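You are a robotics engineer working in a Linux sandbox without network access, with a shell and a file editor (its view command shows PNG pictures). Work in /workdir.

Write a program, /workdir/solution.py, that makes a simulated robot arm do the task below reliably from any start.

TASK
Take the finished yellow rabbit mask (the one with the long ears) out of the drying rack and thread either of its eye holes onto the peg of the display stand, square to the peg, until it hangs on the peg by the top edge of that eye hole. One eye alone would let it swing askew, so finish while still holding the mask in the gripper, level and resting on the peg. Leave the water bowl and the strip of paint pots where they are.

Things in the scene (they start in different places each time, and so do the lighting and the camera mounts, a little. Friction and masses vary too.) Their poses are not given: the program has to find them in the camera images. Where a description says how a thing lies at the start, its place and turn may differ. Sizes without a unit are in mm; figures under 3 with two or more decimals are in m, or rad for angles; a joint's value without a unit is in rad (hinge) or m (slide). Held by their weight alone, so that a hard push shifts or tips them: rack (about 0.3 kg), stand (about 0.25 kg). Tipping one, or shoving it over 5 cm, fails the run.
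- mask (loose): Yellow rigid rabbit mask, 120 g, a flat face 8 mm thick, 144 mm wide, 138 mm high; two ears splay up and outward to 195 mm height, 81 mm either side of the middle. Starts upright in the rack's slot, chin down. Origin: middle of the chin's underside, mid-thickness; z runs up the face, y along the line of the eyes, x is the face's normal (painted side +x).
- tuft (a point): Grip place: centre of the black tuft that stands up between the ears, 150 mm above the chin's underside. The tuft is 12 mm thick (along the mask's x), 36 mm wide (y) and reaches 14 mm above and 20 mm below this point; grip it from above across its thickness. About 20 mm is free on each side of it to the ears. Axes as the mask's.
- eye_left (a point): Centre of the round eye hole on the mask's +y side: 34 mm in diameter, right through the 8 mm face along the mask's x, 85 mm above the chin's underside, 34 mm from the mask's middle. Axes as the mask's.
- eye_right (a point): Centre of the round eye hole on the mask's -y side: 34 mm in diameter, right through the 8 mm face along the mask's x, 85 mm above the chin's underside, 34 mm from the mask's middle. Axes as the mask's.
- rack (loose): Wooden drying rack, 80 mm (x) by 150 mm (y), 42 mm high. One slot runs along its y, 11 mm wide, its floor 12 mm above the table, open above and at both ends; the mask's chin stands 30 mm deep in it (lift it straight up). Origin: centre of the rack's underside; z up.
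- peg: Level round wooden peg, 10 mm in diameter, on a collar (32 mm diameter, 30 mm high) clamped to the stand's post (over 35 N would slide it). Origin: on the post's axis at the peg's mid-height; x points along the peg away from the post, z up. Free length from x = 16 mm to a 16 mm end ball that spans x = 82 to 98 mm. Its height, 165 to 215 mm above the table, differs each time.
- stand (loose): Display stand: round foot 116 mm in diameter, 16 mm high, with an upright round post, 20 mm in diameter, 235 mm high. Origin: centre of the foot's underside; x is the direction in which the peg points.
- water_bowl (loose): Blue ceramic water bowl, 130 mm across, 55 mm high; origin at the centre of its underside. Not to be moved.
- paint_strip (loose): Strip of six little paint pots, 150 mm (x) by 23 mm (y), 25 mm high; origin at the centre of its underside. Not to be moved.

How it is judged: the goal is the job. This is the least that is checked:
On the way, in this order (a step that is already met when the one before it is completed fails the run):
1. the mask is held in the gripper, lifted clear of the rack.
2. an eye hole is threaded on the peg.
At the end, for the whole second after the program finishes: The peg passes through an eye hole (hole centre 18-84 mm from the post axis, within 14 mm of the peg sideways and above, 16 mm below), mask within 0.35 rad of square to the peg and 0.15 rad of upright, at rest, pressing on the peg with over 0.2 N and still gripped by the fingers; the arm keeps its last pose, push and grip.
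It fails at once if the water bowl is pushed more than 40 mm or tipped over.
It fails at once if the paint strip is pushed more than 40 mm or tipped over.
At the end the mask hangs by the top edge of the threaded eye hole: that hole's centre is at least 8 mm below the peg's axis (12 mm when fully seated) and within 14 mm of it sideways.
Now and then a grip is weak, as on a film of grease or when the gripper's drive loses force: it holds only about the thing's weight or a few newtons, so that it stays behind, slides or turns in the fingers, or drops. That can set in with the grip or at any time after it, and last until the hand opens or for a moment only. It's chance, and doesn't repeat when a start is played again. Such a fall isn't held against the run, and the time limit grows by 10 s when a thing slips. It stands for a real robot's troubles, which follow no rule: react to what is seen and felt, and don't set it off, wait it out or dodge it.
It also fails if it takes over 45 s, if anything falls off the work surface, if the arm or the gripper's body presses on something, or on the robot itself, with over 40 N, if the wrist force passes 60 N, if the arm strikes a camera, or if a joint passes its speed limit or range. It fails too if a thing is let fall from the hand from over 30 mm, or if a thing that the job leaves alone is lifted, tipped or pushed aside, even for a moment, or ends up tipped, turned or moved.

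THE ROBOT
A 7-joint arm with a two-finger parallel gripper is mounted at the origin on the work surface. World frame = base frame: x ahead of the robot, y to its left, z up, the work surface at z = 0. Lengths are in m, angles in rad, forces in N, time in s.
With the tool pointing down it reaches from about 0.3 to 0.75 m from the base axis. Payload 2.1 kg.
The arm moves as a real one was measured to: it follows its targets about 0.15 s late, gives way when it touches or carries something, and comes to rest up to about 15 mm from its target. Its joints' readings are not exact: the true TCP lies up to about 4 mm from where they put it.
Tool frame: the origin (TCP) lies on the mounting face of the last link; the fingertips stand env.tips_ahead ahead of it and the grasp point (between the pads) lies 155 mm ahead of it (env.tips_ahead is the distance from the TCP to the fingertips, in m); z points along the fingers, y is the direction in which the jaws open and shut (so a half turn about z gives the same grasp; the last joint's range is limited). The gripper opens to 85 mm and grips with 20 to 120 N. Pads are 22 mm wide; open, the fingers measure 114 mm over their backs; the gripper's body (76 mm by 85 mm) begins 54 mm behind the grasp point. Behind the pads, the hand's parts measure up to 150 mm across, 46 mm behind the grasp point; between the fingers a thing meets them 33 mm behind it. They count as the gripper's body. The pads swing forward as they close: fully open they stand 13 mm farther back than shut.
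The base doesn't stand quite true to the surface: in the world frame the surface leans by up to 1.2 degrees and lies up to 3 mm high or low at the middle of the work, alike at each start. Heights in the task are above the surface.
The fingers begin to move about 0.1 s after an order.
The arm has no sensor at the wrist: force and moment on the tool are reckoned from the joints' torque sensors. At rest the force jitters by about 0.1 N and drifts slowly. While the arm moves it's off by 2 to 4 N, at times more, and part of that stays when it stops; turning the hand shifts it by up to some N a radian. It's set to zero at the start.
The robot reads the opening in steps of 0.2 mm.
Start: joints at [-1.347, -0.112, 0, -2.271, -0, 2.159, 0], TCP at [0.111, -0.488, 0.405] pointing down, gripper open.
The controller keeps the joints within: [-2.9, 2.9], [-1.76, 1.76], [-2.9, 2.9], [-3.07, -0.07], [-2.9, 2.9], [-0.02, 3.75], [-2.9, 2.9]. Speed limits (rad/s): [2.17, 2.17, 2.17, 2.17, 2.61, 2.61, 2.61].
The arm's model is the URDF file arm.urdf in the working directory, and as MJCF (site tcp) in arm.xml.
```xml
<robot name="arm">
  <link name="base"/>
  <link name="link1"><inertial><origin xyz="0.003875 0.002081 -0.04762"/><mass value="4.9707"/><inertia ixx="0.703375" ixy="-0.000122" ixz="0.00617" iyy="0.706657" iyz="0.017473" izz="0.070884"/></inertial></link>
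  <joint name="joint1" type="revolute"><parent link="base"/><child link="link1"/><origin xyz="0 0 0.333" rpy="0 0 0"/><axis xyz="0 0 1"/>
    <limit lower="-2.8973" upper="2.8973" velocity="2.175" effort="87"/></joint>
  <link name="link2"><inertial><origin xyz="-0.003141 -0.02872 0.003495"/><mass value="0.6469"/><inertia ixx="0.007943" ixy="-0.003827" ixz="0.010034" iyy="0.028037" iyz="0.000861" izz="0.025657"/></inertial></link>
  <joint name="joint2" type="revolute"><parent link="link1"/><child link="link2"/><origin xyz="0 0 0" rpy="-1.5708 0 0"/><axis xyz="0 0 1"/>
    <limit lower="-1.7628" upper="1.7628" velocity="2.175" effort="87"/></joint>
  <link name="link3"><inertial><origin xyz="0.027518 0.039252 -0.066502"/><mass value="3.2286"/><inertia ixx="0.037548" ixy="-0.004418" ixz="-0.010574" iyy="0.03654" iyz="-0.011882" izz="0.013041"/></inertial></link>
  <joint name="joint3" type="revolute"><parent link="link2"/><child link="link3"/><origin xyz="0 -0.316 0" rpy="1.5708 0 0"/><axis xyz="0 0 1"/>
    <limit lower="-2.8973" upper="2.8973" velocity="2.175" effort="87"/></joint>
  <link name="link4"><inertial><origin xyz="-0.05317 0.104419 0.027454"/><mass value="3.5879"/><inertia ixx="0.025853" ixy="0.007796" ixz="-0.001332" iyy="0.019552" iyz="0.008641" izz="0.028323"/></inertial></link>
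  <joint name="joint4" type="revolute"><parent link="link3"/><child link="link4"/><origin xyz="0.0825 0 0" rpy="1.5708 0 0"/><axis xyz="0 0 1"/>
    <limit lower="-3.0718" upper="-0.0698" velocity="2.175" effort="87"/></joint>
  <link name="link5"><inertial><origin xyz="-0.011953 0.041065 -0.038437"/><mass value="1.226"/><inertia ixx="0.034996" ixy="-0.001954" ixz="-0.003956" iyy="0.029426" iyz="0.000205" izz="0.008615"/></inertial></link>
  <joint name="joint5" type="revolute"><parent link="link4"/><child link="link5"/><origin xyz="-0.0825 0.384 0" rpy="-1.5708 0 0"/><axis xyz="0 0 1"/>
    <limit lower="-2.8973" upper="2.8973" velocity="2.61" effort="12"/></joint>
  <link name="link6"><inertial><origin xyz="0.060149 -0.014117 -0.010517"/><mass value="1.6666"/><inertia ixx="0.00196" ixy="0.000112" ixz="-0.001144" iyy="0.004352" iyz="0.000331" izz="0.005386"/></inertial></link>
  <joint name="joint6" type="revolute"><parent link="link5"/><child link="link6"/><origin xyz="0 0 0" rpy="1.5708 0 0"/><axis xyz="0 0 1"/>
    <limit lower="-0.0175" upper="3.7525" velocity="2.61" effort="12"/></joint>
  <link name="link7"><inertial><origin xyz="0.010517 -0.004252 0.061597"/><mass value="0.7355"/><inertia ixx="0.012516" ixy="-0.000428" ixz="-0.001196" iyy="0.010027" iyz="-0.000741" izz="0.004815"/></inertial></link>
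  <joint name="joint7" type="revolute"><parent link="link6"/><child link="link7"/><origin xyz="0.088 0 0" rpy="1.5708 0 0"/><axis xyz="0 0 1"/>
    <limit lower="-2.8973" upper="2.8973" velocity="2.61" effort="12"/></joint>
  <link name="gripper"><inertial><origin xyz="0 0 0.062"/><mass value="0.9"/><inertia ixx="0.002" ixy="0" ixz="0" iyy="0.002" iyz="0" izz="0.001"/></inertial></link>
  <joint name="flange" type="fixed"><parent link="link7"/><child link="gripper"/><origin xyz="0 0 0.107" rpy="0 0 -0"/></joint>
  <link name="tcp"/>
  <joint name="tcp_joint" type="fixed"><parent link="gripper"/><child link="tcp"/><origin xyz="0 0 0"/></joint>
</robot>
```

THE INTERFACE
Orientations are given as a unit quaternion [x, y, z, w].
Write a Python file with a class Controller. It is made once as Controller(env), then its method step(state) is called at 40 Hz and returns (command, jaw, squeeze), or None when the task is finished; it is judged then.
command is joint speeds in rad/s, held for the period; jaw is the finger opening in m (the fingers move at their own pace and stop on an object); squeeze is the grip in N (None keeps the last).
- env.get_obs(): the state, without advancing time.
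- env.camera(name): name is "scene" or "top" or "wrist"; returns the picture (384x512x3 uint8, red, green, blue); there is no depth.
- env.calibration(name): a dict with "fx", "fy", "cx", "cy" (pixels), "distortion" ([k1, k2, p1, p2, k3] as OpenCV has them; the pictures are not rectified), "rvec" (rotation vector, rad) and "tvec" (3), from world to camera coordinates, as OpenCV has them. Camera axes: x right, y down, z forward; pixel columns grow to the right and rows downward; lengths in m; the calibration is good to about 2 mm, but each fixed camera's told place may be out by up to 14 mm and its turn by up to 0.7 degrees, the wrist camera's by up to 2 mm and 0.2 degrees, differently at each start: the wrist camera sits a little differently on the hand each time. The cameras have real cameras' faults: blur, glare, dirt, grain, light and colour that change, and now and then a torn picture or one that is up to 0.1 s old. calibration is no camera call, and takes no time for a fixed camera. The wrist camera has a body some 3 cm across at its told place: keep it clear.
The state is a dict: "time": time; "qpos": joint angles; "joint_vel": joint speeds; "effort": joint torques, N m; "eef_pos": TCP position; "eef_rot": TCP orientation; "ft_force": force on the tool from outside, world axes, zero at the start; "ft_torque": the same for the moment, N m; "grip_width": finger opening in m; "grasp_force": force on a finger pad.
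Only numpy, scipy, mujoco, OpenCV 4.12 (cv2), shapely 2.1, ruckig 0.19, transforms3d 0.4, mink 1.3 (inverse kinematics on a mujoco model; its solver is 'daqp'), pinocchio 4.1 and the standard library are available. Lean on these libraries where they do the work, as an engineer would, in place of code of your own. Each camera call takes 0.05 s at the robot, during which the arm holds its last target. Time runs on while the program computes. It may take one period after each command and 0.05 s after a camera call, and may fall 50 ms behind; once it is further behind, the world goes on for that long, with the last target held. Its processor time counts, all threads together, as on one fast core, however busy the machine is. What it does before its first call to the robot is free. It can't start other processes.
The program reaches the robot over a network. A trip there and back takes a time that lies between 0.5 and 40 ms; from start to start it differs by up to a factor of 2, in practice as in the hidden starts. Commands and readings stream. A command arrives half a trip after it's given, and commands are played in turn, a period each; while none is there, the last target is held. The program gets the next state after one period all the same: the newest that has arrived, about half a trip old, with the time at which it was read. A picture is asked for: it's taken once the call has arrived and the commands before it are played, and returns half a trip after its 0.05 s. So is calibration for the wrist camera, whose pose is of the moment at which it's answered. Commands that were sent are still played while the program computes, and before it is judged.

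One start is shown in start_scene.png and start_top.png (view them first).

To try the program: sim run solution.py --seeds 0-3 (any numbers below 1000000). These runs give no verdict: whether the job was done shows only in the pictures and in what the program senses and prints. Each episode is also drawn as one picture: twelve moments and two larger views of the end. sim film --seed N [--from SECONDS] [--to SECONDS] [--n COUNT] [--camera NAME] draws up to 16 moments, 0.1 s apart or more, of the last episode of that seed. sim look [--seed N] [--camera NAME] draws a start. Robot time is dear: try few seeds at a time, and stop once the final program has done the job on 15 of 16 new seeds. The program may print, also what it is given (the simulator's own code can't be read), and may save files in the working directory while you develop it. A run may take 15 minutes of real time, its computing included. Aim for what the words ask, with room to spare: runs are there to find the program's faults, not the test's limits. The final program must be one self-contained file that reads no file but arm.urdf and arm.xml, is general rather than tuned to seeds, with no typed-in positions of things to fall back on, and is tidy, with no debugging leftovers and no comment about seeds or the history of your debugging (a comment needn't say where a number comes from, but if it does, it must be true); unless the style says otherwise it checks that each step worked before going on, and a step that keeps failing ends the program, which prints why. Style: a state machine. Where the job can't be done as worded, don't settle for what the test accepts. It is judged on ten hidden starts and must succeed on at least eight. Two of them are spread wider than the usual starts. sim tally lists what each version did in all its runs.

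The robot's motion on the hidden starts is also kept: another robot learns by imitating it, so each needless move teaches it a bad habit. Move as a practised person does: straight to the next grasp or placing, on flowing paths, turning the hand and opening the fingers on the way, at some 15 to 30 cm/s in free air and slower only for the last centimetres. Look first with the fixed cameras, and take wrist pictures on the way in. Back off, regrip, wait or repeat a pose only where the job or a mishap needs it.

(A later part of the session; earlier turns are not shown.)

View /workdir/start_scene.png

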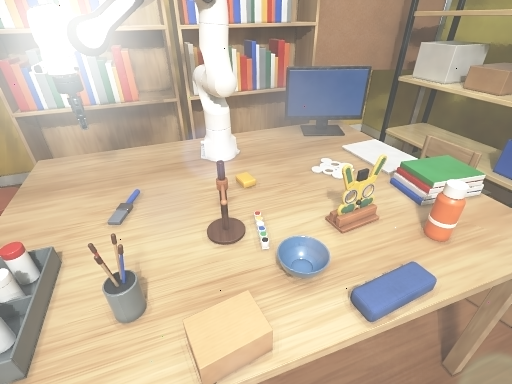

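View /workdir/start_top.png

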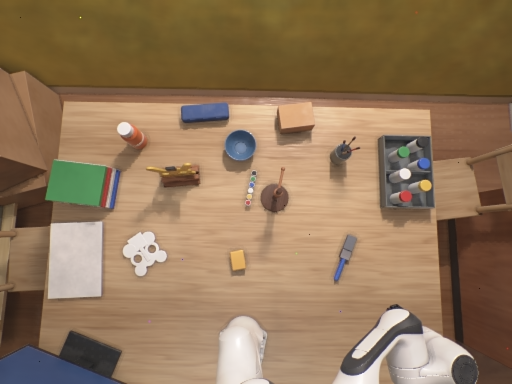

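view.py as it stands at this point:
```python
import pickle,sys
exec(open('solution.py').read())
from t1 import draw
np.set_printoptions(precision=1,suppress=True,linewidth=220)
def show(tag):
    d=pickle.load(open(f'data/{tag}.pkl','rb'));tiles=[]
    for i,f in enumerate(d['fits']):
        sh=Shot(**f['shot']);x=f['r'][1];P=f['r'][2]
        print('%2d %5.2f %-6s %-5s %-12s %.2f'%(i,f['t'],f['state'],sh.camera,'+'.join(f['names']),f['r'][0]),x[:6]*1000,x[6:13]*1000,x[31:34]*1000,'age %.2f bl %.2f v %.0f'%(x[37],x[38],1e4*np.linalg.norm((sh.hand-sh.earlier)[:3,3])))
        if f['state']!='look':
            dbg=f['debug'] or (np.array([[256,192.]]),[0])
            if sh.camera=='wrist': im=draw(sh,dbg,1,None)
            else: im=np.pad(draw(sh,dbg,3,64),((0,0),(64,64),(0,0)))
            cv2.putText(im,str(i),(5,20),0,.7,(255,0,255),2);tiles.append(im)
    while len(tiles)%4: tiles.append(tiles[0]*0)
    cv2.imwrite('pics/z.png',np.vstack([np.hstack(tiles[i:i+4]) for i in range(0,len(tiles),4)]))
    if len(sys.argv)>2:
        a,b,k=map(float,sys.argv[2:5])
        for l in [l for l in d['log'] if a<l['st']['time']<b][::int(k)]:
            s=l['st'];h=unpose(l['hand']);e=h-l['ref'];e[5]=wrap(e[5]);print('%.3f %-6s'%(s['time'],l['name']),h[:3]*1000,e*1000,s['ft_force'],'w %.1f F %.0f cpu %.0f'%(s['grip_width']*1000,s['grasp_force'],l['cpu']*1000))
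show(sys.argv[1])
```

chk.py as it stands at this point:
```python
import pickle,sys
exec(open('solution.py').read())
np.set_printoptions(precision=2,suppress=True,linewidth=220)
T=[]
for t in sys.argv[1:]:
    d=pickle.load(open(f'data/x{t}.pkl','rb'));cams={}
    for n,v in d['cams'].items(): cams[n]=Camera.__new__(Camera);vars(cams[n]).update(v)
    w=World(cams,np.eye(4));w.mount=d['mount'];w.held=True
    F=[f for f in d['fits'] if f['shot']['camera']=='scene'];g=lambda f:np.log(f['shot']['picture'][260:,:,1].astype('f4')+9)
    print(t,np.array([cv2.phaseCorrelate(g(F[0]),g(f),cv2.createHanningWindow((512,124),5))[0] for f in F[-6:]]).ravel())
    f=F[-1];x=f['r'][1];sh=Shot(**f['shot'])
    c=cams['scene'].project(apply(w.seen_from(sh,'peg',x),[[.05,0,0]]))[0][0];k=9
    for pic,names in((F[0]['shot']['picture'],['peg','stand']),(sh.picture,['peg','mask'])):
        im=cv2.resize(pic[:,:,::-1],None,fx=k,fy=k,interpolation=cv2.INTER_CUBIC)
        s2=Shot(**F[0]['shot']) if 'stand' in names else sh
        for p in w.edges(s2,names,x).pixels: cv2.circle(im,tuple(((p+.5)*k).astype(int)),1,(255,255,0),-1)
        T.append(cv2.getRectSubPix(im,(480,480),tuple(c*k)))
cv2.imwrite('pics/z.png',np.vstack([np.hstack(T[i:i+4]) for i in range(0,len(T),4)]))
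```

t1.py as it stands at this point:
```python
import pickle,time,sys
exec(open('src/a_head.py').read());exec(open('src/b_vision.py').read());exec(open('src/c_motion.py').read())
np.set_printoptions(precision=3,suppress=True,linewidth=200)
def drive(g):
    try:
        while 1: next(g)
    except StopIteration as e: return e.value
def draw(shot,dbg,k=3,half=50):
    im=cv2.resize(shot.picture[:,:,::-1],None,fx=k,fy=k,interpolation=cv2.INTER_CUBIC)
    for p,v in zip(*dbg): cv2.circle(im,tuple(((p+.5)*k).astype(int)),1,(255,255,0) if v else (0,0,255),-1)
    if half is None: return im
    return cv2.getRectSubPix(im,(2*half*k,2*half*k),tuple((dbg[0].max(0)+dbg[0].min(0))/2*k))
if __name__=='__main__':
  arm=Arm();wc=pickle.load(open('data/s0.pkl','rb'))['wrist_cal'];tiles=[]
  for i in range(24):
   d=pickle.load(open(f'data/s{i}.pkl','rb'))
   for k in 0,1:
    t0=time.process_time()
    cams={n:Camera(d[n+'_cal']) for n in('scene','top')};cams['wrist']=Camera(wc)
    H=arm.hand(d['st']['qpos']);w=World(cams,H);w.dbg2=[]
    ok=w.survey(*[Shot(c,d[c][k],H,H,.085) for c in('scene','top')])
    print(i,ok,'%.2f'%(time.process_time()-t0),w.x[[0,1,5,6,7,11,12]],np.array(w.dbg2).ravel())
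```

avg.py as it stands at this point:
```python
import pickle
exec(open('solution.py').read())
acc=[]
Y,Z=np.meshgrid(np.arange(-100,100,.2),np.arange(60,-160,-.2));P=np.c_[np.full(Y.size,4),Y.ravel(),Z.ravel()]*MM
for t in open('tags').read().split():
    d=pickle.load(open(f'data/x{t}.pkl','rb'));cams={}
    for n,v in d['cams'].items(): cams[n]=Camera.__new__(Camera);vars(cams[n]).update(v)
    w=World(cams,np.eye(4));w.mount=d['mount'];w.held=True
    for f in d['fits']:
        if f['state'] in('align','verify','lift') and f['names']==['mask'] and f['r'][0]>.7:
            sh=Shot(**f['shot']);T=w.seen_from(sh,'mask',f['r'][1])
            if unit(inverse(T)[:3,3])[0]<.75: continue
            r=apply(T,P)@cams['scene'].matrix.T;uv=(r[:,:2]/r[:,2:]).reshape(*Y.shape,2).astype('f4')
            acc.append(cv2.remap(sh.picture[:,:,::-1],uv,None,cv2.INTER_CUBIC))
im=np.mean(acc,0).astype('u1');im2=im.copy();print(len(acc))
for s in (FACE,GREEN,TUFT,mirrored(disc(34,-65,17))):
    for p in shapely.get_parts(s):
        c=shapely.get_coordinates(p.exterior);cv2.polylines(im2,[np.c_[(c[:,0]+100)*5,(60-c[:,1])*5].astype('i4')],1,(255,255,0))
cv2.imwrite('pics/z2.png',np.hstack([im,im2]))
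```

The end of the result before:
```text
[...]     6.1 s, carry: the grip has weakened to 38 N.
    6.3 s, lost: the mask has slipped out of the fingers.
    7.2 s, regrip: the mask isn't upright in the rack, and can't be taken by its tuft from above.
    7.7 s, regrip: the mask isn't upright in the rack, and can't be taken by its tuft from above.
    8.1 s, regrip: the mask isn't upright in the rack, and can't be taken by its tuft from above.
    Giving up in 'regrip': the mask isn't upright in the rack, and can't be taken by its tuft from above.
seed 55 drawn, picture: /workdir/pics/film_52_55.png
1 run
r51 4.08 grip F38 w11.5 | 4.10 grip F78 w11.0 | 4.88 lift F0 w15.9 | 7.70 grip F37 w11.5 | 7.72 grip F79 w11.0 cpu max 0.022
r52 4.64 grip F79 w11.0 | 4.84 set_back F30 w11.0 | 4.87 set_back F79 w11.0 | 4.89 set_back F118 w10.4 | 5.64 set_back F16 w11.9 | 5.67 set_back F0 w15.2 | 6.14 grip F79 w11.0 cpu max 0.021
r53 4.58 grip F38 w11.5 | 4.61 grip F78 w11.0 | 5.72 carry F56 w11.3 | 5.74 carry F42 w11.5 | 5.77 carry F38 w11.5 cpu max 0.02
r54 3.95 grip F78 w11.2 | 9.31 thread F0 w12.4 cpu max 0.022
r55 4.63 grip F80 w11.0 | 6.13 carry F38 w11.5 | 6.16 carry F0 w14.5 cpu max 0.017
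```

```bash
cd /workdir; export OMP_NUM_THREADS=1; python view.py r53 9.4 11 1 | tail -n 62
```

View /workdir/pics/film_48_51.png

View /workdir/pics/film_52_55.png

```text
15  7.99 carry  scene peg          0.73 [ 0.   0.   0.6  6.1 -3.  -1.1] [482.9 261.7   0.2   5.3   0.2 141.8 195.7] [-1.2 -0.1  0.9] age 0.05 bl -0.25 v 0
16  8.19 align  scene mask         0.81 [ 0.1  1.1  3.9 -0.8 -3.8 -0.5] [482.9 261.5   0.1   5.3   0.2 141.8 195.5] [-1.1  0.   1. ] age 0.01 bl -0.00 v 69
17  8.37 align  wrist stand+peg    0.70 [ 0.1  1.1  3.7 -0.9 -4.  -0.6] [482.7 261.6  -0.2   5.   -0.3 141.  195.8] [-1.1 -0.   1.2] age 0.06 bl -0.28 v 8
18  9.40 thread wrist stand+peg    0.80 [ 0.1  1.2  3.9 -1.  -4.  -0.6] [482.6 261.6  -0.1   4.6  -0.5 140.7 195.9] [-1.2  0.1  1.1] age 0.09 bl -0.16 v 56
19 10.76 verify scene mask         0.81 [ 0.1 -0.6  4.5  2.7 -4.5 -1. ] [482.7 261.5  -0.1   4.6  -0.5 140.7 195.9] [-1.2  0.1  1.1] age 0.05 bl 0.04 v 0
9.425 thread [560.8 235.6 255.9] [ 3.5 -0.3  0.2 -4.5 -1.6  3.3] [0.3 0.2 1.4] w 11.5 F 35 cpu 0
9.450 thread [560.1 235.4 256. ] [ 4.1 -0.4  0.5 -4.3 -2.   3.3] [0.4 0.1 1.3] w 11.5 F 35 cpu 1
9.475 thread [559.3 235.3 256.1] [ 4.7 -0.7  0.8 -4.2 -2.3  3.2] [0.6 0.1 1.7] w 11.5 F 35 cpu 0
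9.500 thread [558.5 235.1 256.2] [ 5.3 -1.1  1.2 -4.  -2.5  3.2] [ 0.7 -0.2  1.5] w 11.5 F 35 cpu 0
9.525 thread [557.7 234.9 256.2] [ 5.9 -1.5  1.5 -3.9 -2.6  3.2] [ 0.5 -0.5  1.2] w 11.5 F 35 cpu 1
9.550 thread [556.7 234.7 256.1] [ 6.4 -1.8  1.8 -3.8 -2.5  3.2] [ 0.5 -0.2  1. ] w 11.5 F 35 cpu 0
9.575 thread [555.7 234.6 256. ] [ 6.8 -2.1  1.9 -3.8 -2.4  3.2] [ 0.3 -0.1  1.4] w 11.5 F 35 cpu 0
9.600 thread [554.7 234.6 255.7] [ 7.1 -2.3  2.  -3.7 -2.2  3.1] [ 0.3 -1.   1.5] w 11.5 F 35 cpu 0
9.625 thread [553.5 234.8 255.4] [ 7.4 -2.4  2.  -3.7 -2.   3.1] [ 0.4 -0.6  1.2] w 11.5 F 35 cpu 0
9.650 thread [552.2 235.  255. ] [ 7.6 -2.3  1.9 -3.7 -1.8  3. ] [-0.  -0.2  1. ] w 11.5 F 35 cpu 0
9.675 seat   [550.9 235.4 254.5] [ 7.6 -2.1  1.7 -3.7 -1.5  3. ] [0.3 0.1 1. ] w 11.5 F 35 cpu 0
9.700 seat   [549.6 235.8 254. ] [ 7.5 -2.   1.6 -3.8 -1.3  3. ] [-0.2  0.4  0.8] w 11.5 F 35 cpu 0
9.725 seat   [548.2 236.2 253.5] [ 7.2 -1.7  1.6 -3.9 -1.1  3. ] [0.2 0.1 1.1] w 11.5 F 35 cpu 0
9.750 seat   [546.7 236.6 253. ] [ 6.5 -1.5  1.6 -4.  -0.9  3. ] [0.7 0.2 0.7] w 11.5 F 35 cpu 0
9.775 seat   [545.3 237.  252.5] [ 5.6 -1.1  1.5 -4.  -0.7  3. ] [ 0.8 -0.1  0.7] w 11.5 F 35 cpu 0
9.800 seat   [543.8 237.4 252.1] [ 4.4 -0.7  1.4 -4.1 -0.5  3. ] [0.4 0.3 1.3] w 11.5 F 35 cpu 0
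9.825 seat   [542.4 237.7 251.7] [ 3.  -0.4  1.4 -4.2 -0.4  2.9] [0.7 0.5 1.5] w 11.5 F 35 cpu 0
9.850 seat   [541.1 238.  251.3] [ 1.7 -0.1  1.3 -4.2 -0.4  2.9] [1.  0.9 1.5] w 11.5 F 35 cpu 0
9.875 seat   [540.  238.2 251. ] [ 0.6  0.1  1.2 -4.2 -0.4  2.9] [1.2 0.9 1.6] w 11.5 F 35 cpu 0
9.900 seat   [539.1 238.4 250.6] [-0.3  0.3  1.1 -4.1 -0.5  2.9] [1.2 1.2 1.7] w 11.5 F 35 cpu 0
9.925 seat   [538.6 238.4 250.3] [-0.8  0.3  1.1 -4.1 -0.6  3. ] [0.9 1.  1.7] w 11.5 F 35 cpu 0
9.950 seat   [538.4 238.4 250. ] [-1.   0.3  1.1 -4.  -0.8  3.1] [0.9 0.8 1.7] w 11.5 F 35 cpu 0
9.975 seat   [538.5 238.3 249.8] [-0.9  0.2  1.3 -3.9 -1.1  3. ] [2.  0.7 1.7] w 11.5 F 35 cpu 0
10.000 seat   [538.6 238.2 249.7] [-0.8  0.1  1.4 -3.8 -1.3  2.7] [1.8 0.5 1.9] w 11.5 F 35 cpu 0
10.025 seat   [538.7 238.2 249.7] [-0.7  0.1  1.7 -3.7 -1.6  2.6] [1.8 0.6 2.1] w 11.5 F 35 cpu 1
10.050 seat   [538.7 238.2 249.6] [-0.7  0.1  1.9 -3.6 -1.8  2.6] [1.8 0.3 2.2] w 11.5 F 35 cpu 0
10.075 seat   [538.7 238.2 249.5] [-0.7  0.1  2.2 -3.6 -2.   2.6] [1.6 0.8 2.2] w 11.5 F 35 cpu 0
10.100 seat   [538.7 238.2 249.4] [-0.7  0.1  2.4 -3.5 -2.1  2.6] [1.6 0.7 2.2] w 11.5 F 35 cpu 1
10.125 seat   [538.7 238.2 249.3] [-0.7  0.   2.5 -3.5 -2.2  2.6] [1.7 0.7 2.2] w 11.5 F 35 cpu 0
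10.150 seat   [538.6 238.1 249.1] [-0.7  0.   2.6 -3.5 -2.2  2.5] [1.8 0.9 2.1] w 11.5 F 35 cpu 0
10.175 seat   [538.6 238.1 248.9] [-0.8 -0.   2.7 -3.5 -2.2  2.6] [1.6 1.  2.1] w 11.5 F 35 cpu 0
10.200 seat   [538.5 238.1 248.6] [-0.9 -0.   2.7 -3.5 -2.2  2.6] [1.6 0.9 1.8] w 11.5 F 35 cpu 0
10.225 seat   [538.5 238.1 248.3] [-0.9 -0.1  2.7 -3.5 -2.2  2.6] [1.3 0.7 1.9] w 11.5 F 35 cpu 0
10.250 seat   [538.4 238.  248. ] [-1.  -0.1  2.7 -3.5 -2.1  2.6] [1.2 1.1 1.9] w 11.5 F 35 cpu 1
10.275 seat   [538.4 238.  247.7] [-1.  -0.1  2.7 -3.5 -2.2  2.6] [1.4 0.2 3.6] w 11.5 F 35 cpu 0
10.300 seat   [538.5 238.  247.6] [-0.9 -0.1  2.9 -3.3 -2.5  2.5] [1.5 0.  3.5] w 11.5 F 35 cpu 0
10.325 verify [538.6 238.  247.6] [-0.8 -0.1  3.2 -3.3 -2.7  2.4] [1.3 0.3 3.1] w 11.5 F 35 cpu 0
10.350 verify [538.6 238.  247.6] [-0.8 -0.1  3.4 -3.2 -2.8  2.4] [1.5 0.2 3.2] w 11.5 F 35 cpu 1
10.375 verify [538.6 238.  247.5] [-0.8 -0.1  3.4 -3.2 -2.9  2.4] [1.3 0.5 3.8] w 11.5 F 35 cpu 2
10.400 verify [538.6 238.  247.5] [-0.8 -0.1  3.3 -3.1 -3.1  2.4] [1.5 0.1 3.9] w 11.5 F 35 cpu 1
10.425 verify [538.6 238.  247.4] [-0.7 -0.1  3.3 -3.  -3.3  2.4] [1.6 0.  4.1] w 11.5 F 35 cpu 0
10.450 verify [538.7 238.1 247.4] [-0.7 -0.1  3.3 -2.9 -3.4  2.4] [1.5 0.2 4.6] w 11.5 F 35 cpu 0
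10.475 verify [538.7 238.1 247.4] [-0.7 -0.1  3.3 -2.8 -3.6  2.4] [1.4 0.3 4.5] w 11.5 F 35 cpu 0
10.500 verify [538.7 238.1 247.4] [-0.7 -0.1  3.3 -2.8 -3.7  2.4] [1.4 0.3 3.9] w 11.5 F 35 cpu 1
10.525 verify [538.7 238.1 247.4] [-0.7 -0.1  3.3 -2.8 -3.7  2.4] [2.  0.8 3. ] w 11.5 F 35 cpu 1
10.550 verify [538.7 238.1 247.4] [-0.7 -0.1  3.3 -2.8 -3.7  2.4] [1.7 0.5 2.9] w 11.5 F 35 cpu 0
10.575 verify [538.7 238.1 247.4] [-0.7 -0.1  3.3 -2.8 -3.7  2.4] [1.6 0.5 2.9] w 11.5 F 35 cpu 9
10.683 verify [538.7 238.1 247.4] [-0.7 -0.1  3.3 -2.8 -3.7  2.4] [1.8 0.5 3.1] w 11.5 F 35 cpu 11
10.708 verify [538.7 238.1 247.4] [-0.7 -0.1  3.3 -2.8 -3.7  2.4] [1.8 0.5 2.9] w 11.5 F 35 cpu 9
10.733 verify [538.7 238.1 247.4] [-0.7 -0.1  3.3 -2.8 -3.7  2.4] [1.7 0.5 3.1] w 11.5 F 35 cpu 12
10.758 verify [538.7 238.1 247.4] [-0.7 -0.1  3.3 -2.8 -3.7  2.4] [1.8 0.3 3.1] w 11.5 F 35 cpu 0
10.783 verify [538.7 238.1 247.4] [-0.7 -0.1  3.3 -2.8 -3.7  2.4] [1.7 0.5 3.1] w 11.5 F 35 cpu 0
10.808 verify [538.7 238.1 247.4] [-0.7 -0.1  3.3 -2.8 -3.7  2.4] [1.7 0.5 3. ] w 11.5 F 35 cpu 1
10.833 verify [538.7 238.1 247.4] [-0.7 -0.1  3.3 -2.8 -3.7  2.4] [1.8 0.6 2.9] w 11.5 F 35 cpu 0
10.858 verify [538.7 238.1 247.4] [-0.7 -0.1  3.3 -2.8 -3.7  2.4] [1.8 0.6 3. ] w 11.5 F 35 cpu 0
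10.883 verify [538.7 238.1 247.4] [-0.7 -0.1  3.3 -2.8 -3.7  2.4] [1.5 0.5 3.1] w 11.5 F 35 cpu 0
10.908 verify [538.7 238.1 247.4] [-0.7 -0.   3.3 -2.8 -3.7  2.4] [1.7 0.4 3.1] w 11.5 F 35 cpu 0
```

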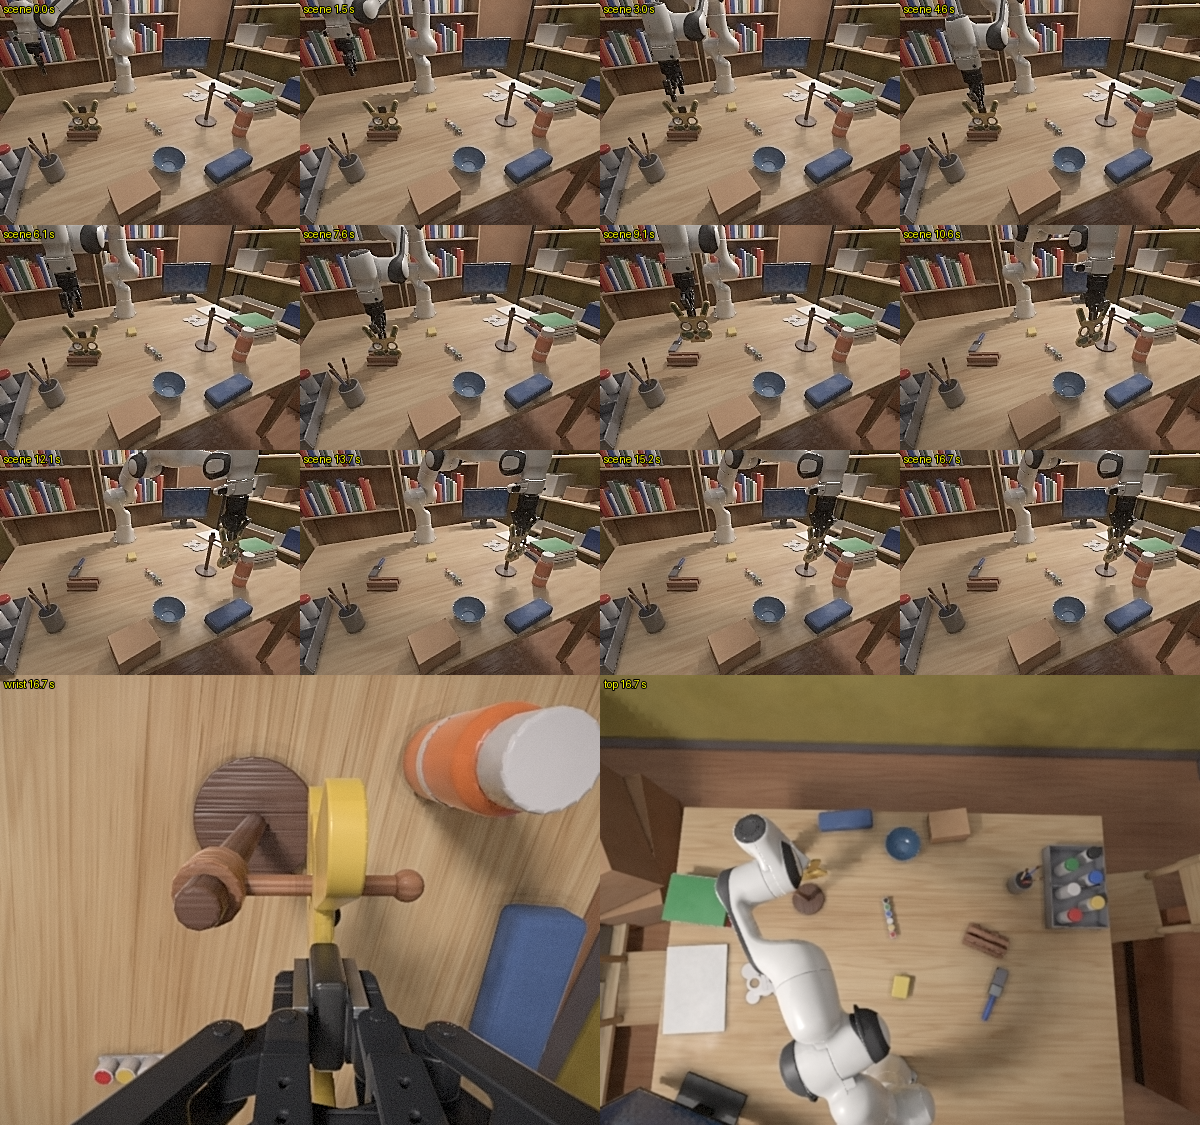

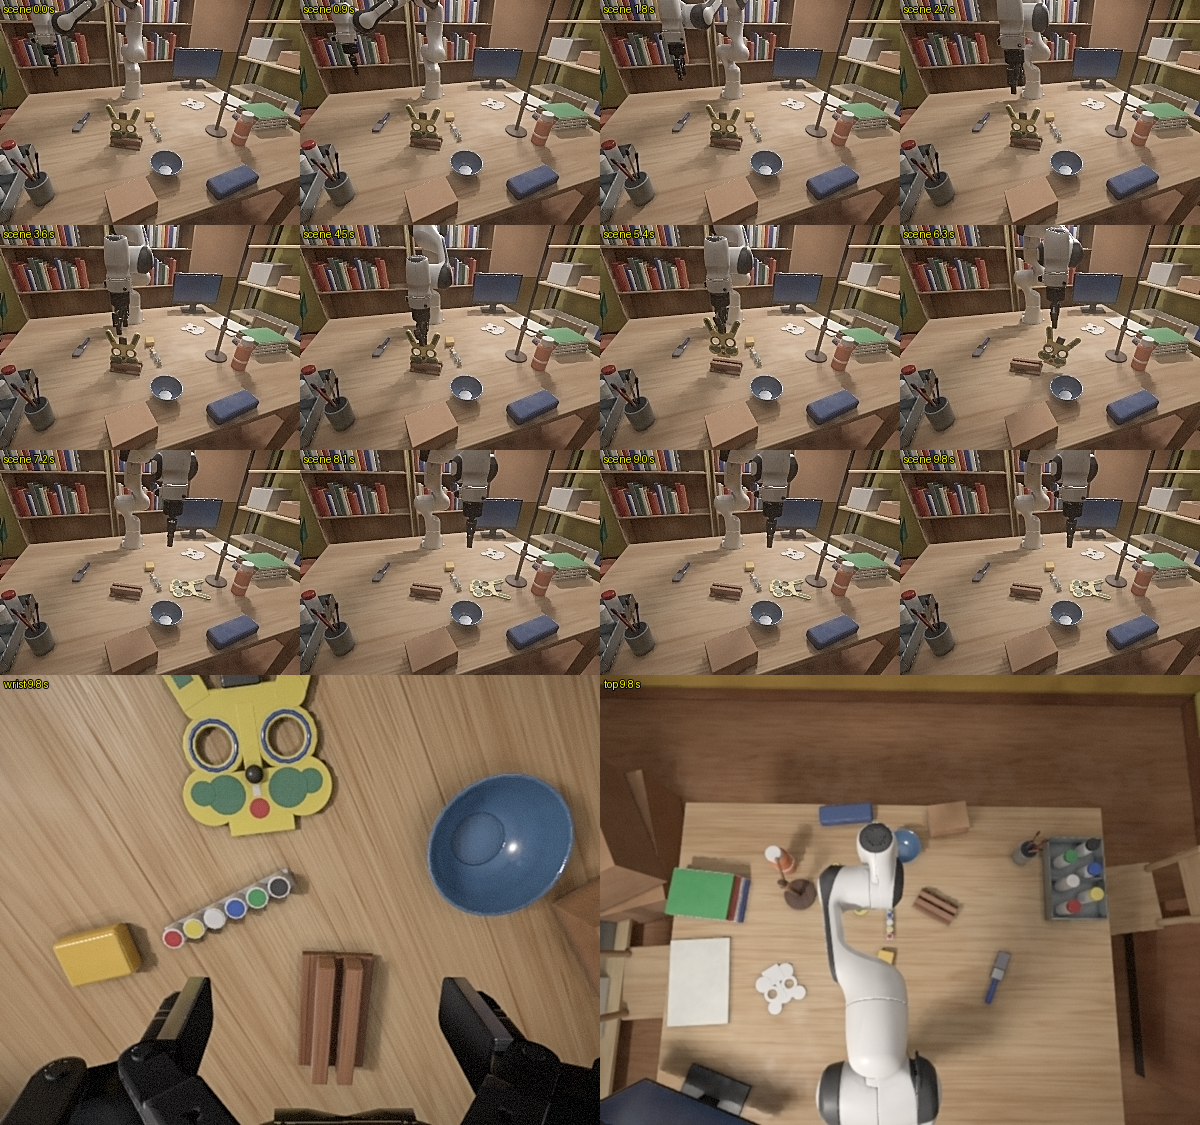

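```bash
cd /workdir; export OMP_NUM_THREADS=1; cat > clut.py <<'E'
import pickle,glob,re
exec(open('solution.py').read())
np.set_printoptions(precision=3,suppress=True,linewidth=220)
arm=Arm();wc=pickle.load(open('data/s0.pkl','rb'))['wrist_cal'];T=[]
for fn in sorted(glob.glob('data/s*.pkl')+glob.glob('data/r[3-9][0-9].pkl')+glob.glob('data/r???.pkl')):
    d=pickle.load(open(fn,'rb'))
    if 'fits' in d:
        cams={}
        for n,v in d['cams'].items(): cams[n]=Camera.__new__(Camera);vars(cams[n]).update(v)
        top=d['fits'][0]['shot']['picture'];x=[f for f in d['fits'] if f['state']=='look'][-1]['r'][1]
    else:
        cams={n:Camera(d[n+'_cal']) for n in('scene','top')};cams['wrist']=Camera(wc);H=arm.hand(d['st']['qpos']);w=World(cams,H)
        w.survey(*[Shot(c,d[c][0],H,H,.085) for c in('scene','top')]);x=w.x;top=d['top'][0]
    if abs(x[7])<.24: continue
    G=np.stack(np.meshgrid(np.arange(-.25,.25,.002)[::-1],np.arange(-.1,.3,.002)[::-1]),-1)[...,::-1].reshape(-1,2)
    P=apply(inverse(cams['top'].pose@pose(*x[19:25]))@pose(*x[6:12]),np.c_[G,np.full(len(G),.13)])
    im=cv2.remap(top[:,:,::-1],cams['top'].project(P)[0].reshape(200,250,2).astype('f4'),None,1)
    s=np.sign(x[7]);px=lambda a,b:(int((.25-b)/.002),int((.3-a)/.002))
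    cv2.polylines(im,[np.array([px(.05,.04*s),px(.135,.04*s),px(.145,-.05*s),px(.145,-.2*s)])],0,(255,0,255))
    cv2.putText(im,fn[5:-4]+' %.2f %.2f'%(x[6],x[7]),(3,190),0,.5,(0,0,0));T.append(cv2.resize(im,None,fx=1.3,fy=1.3))
while len(T)%6:T.append(T[0]*0)
cv2.imwrite('pics/z2.png',np.vstack([np.hstack(T[i:i+6]) for i in range(0,len(T),6)]))
E
python clut.py; cp data/r53.pkl data/xr53.pkl;cp data/r52.pkl data/xr52.pkl; python chk.py r53 r52
```

View /workdir/pics/z2.png

View /workdir/pics/z.png

```text
r53 [-0.    0.5   0.01  0.52  0.01  0.52 -0.    0.5  -0.    0.51  0.02  0.48]
r52 [0.02 0.5  0.   0.5  0.01 0.51 0.01 0.51 0.   0.5  0.   0.5 ]
```

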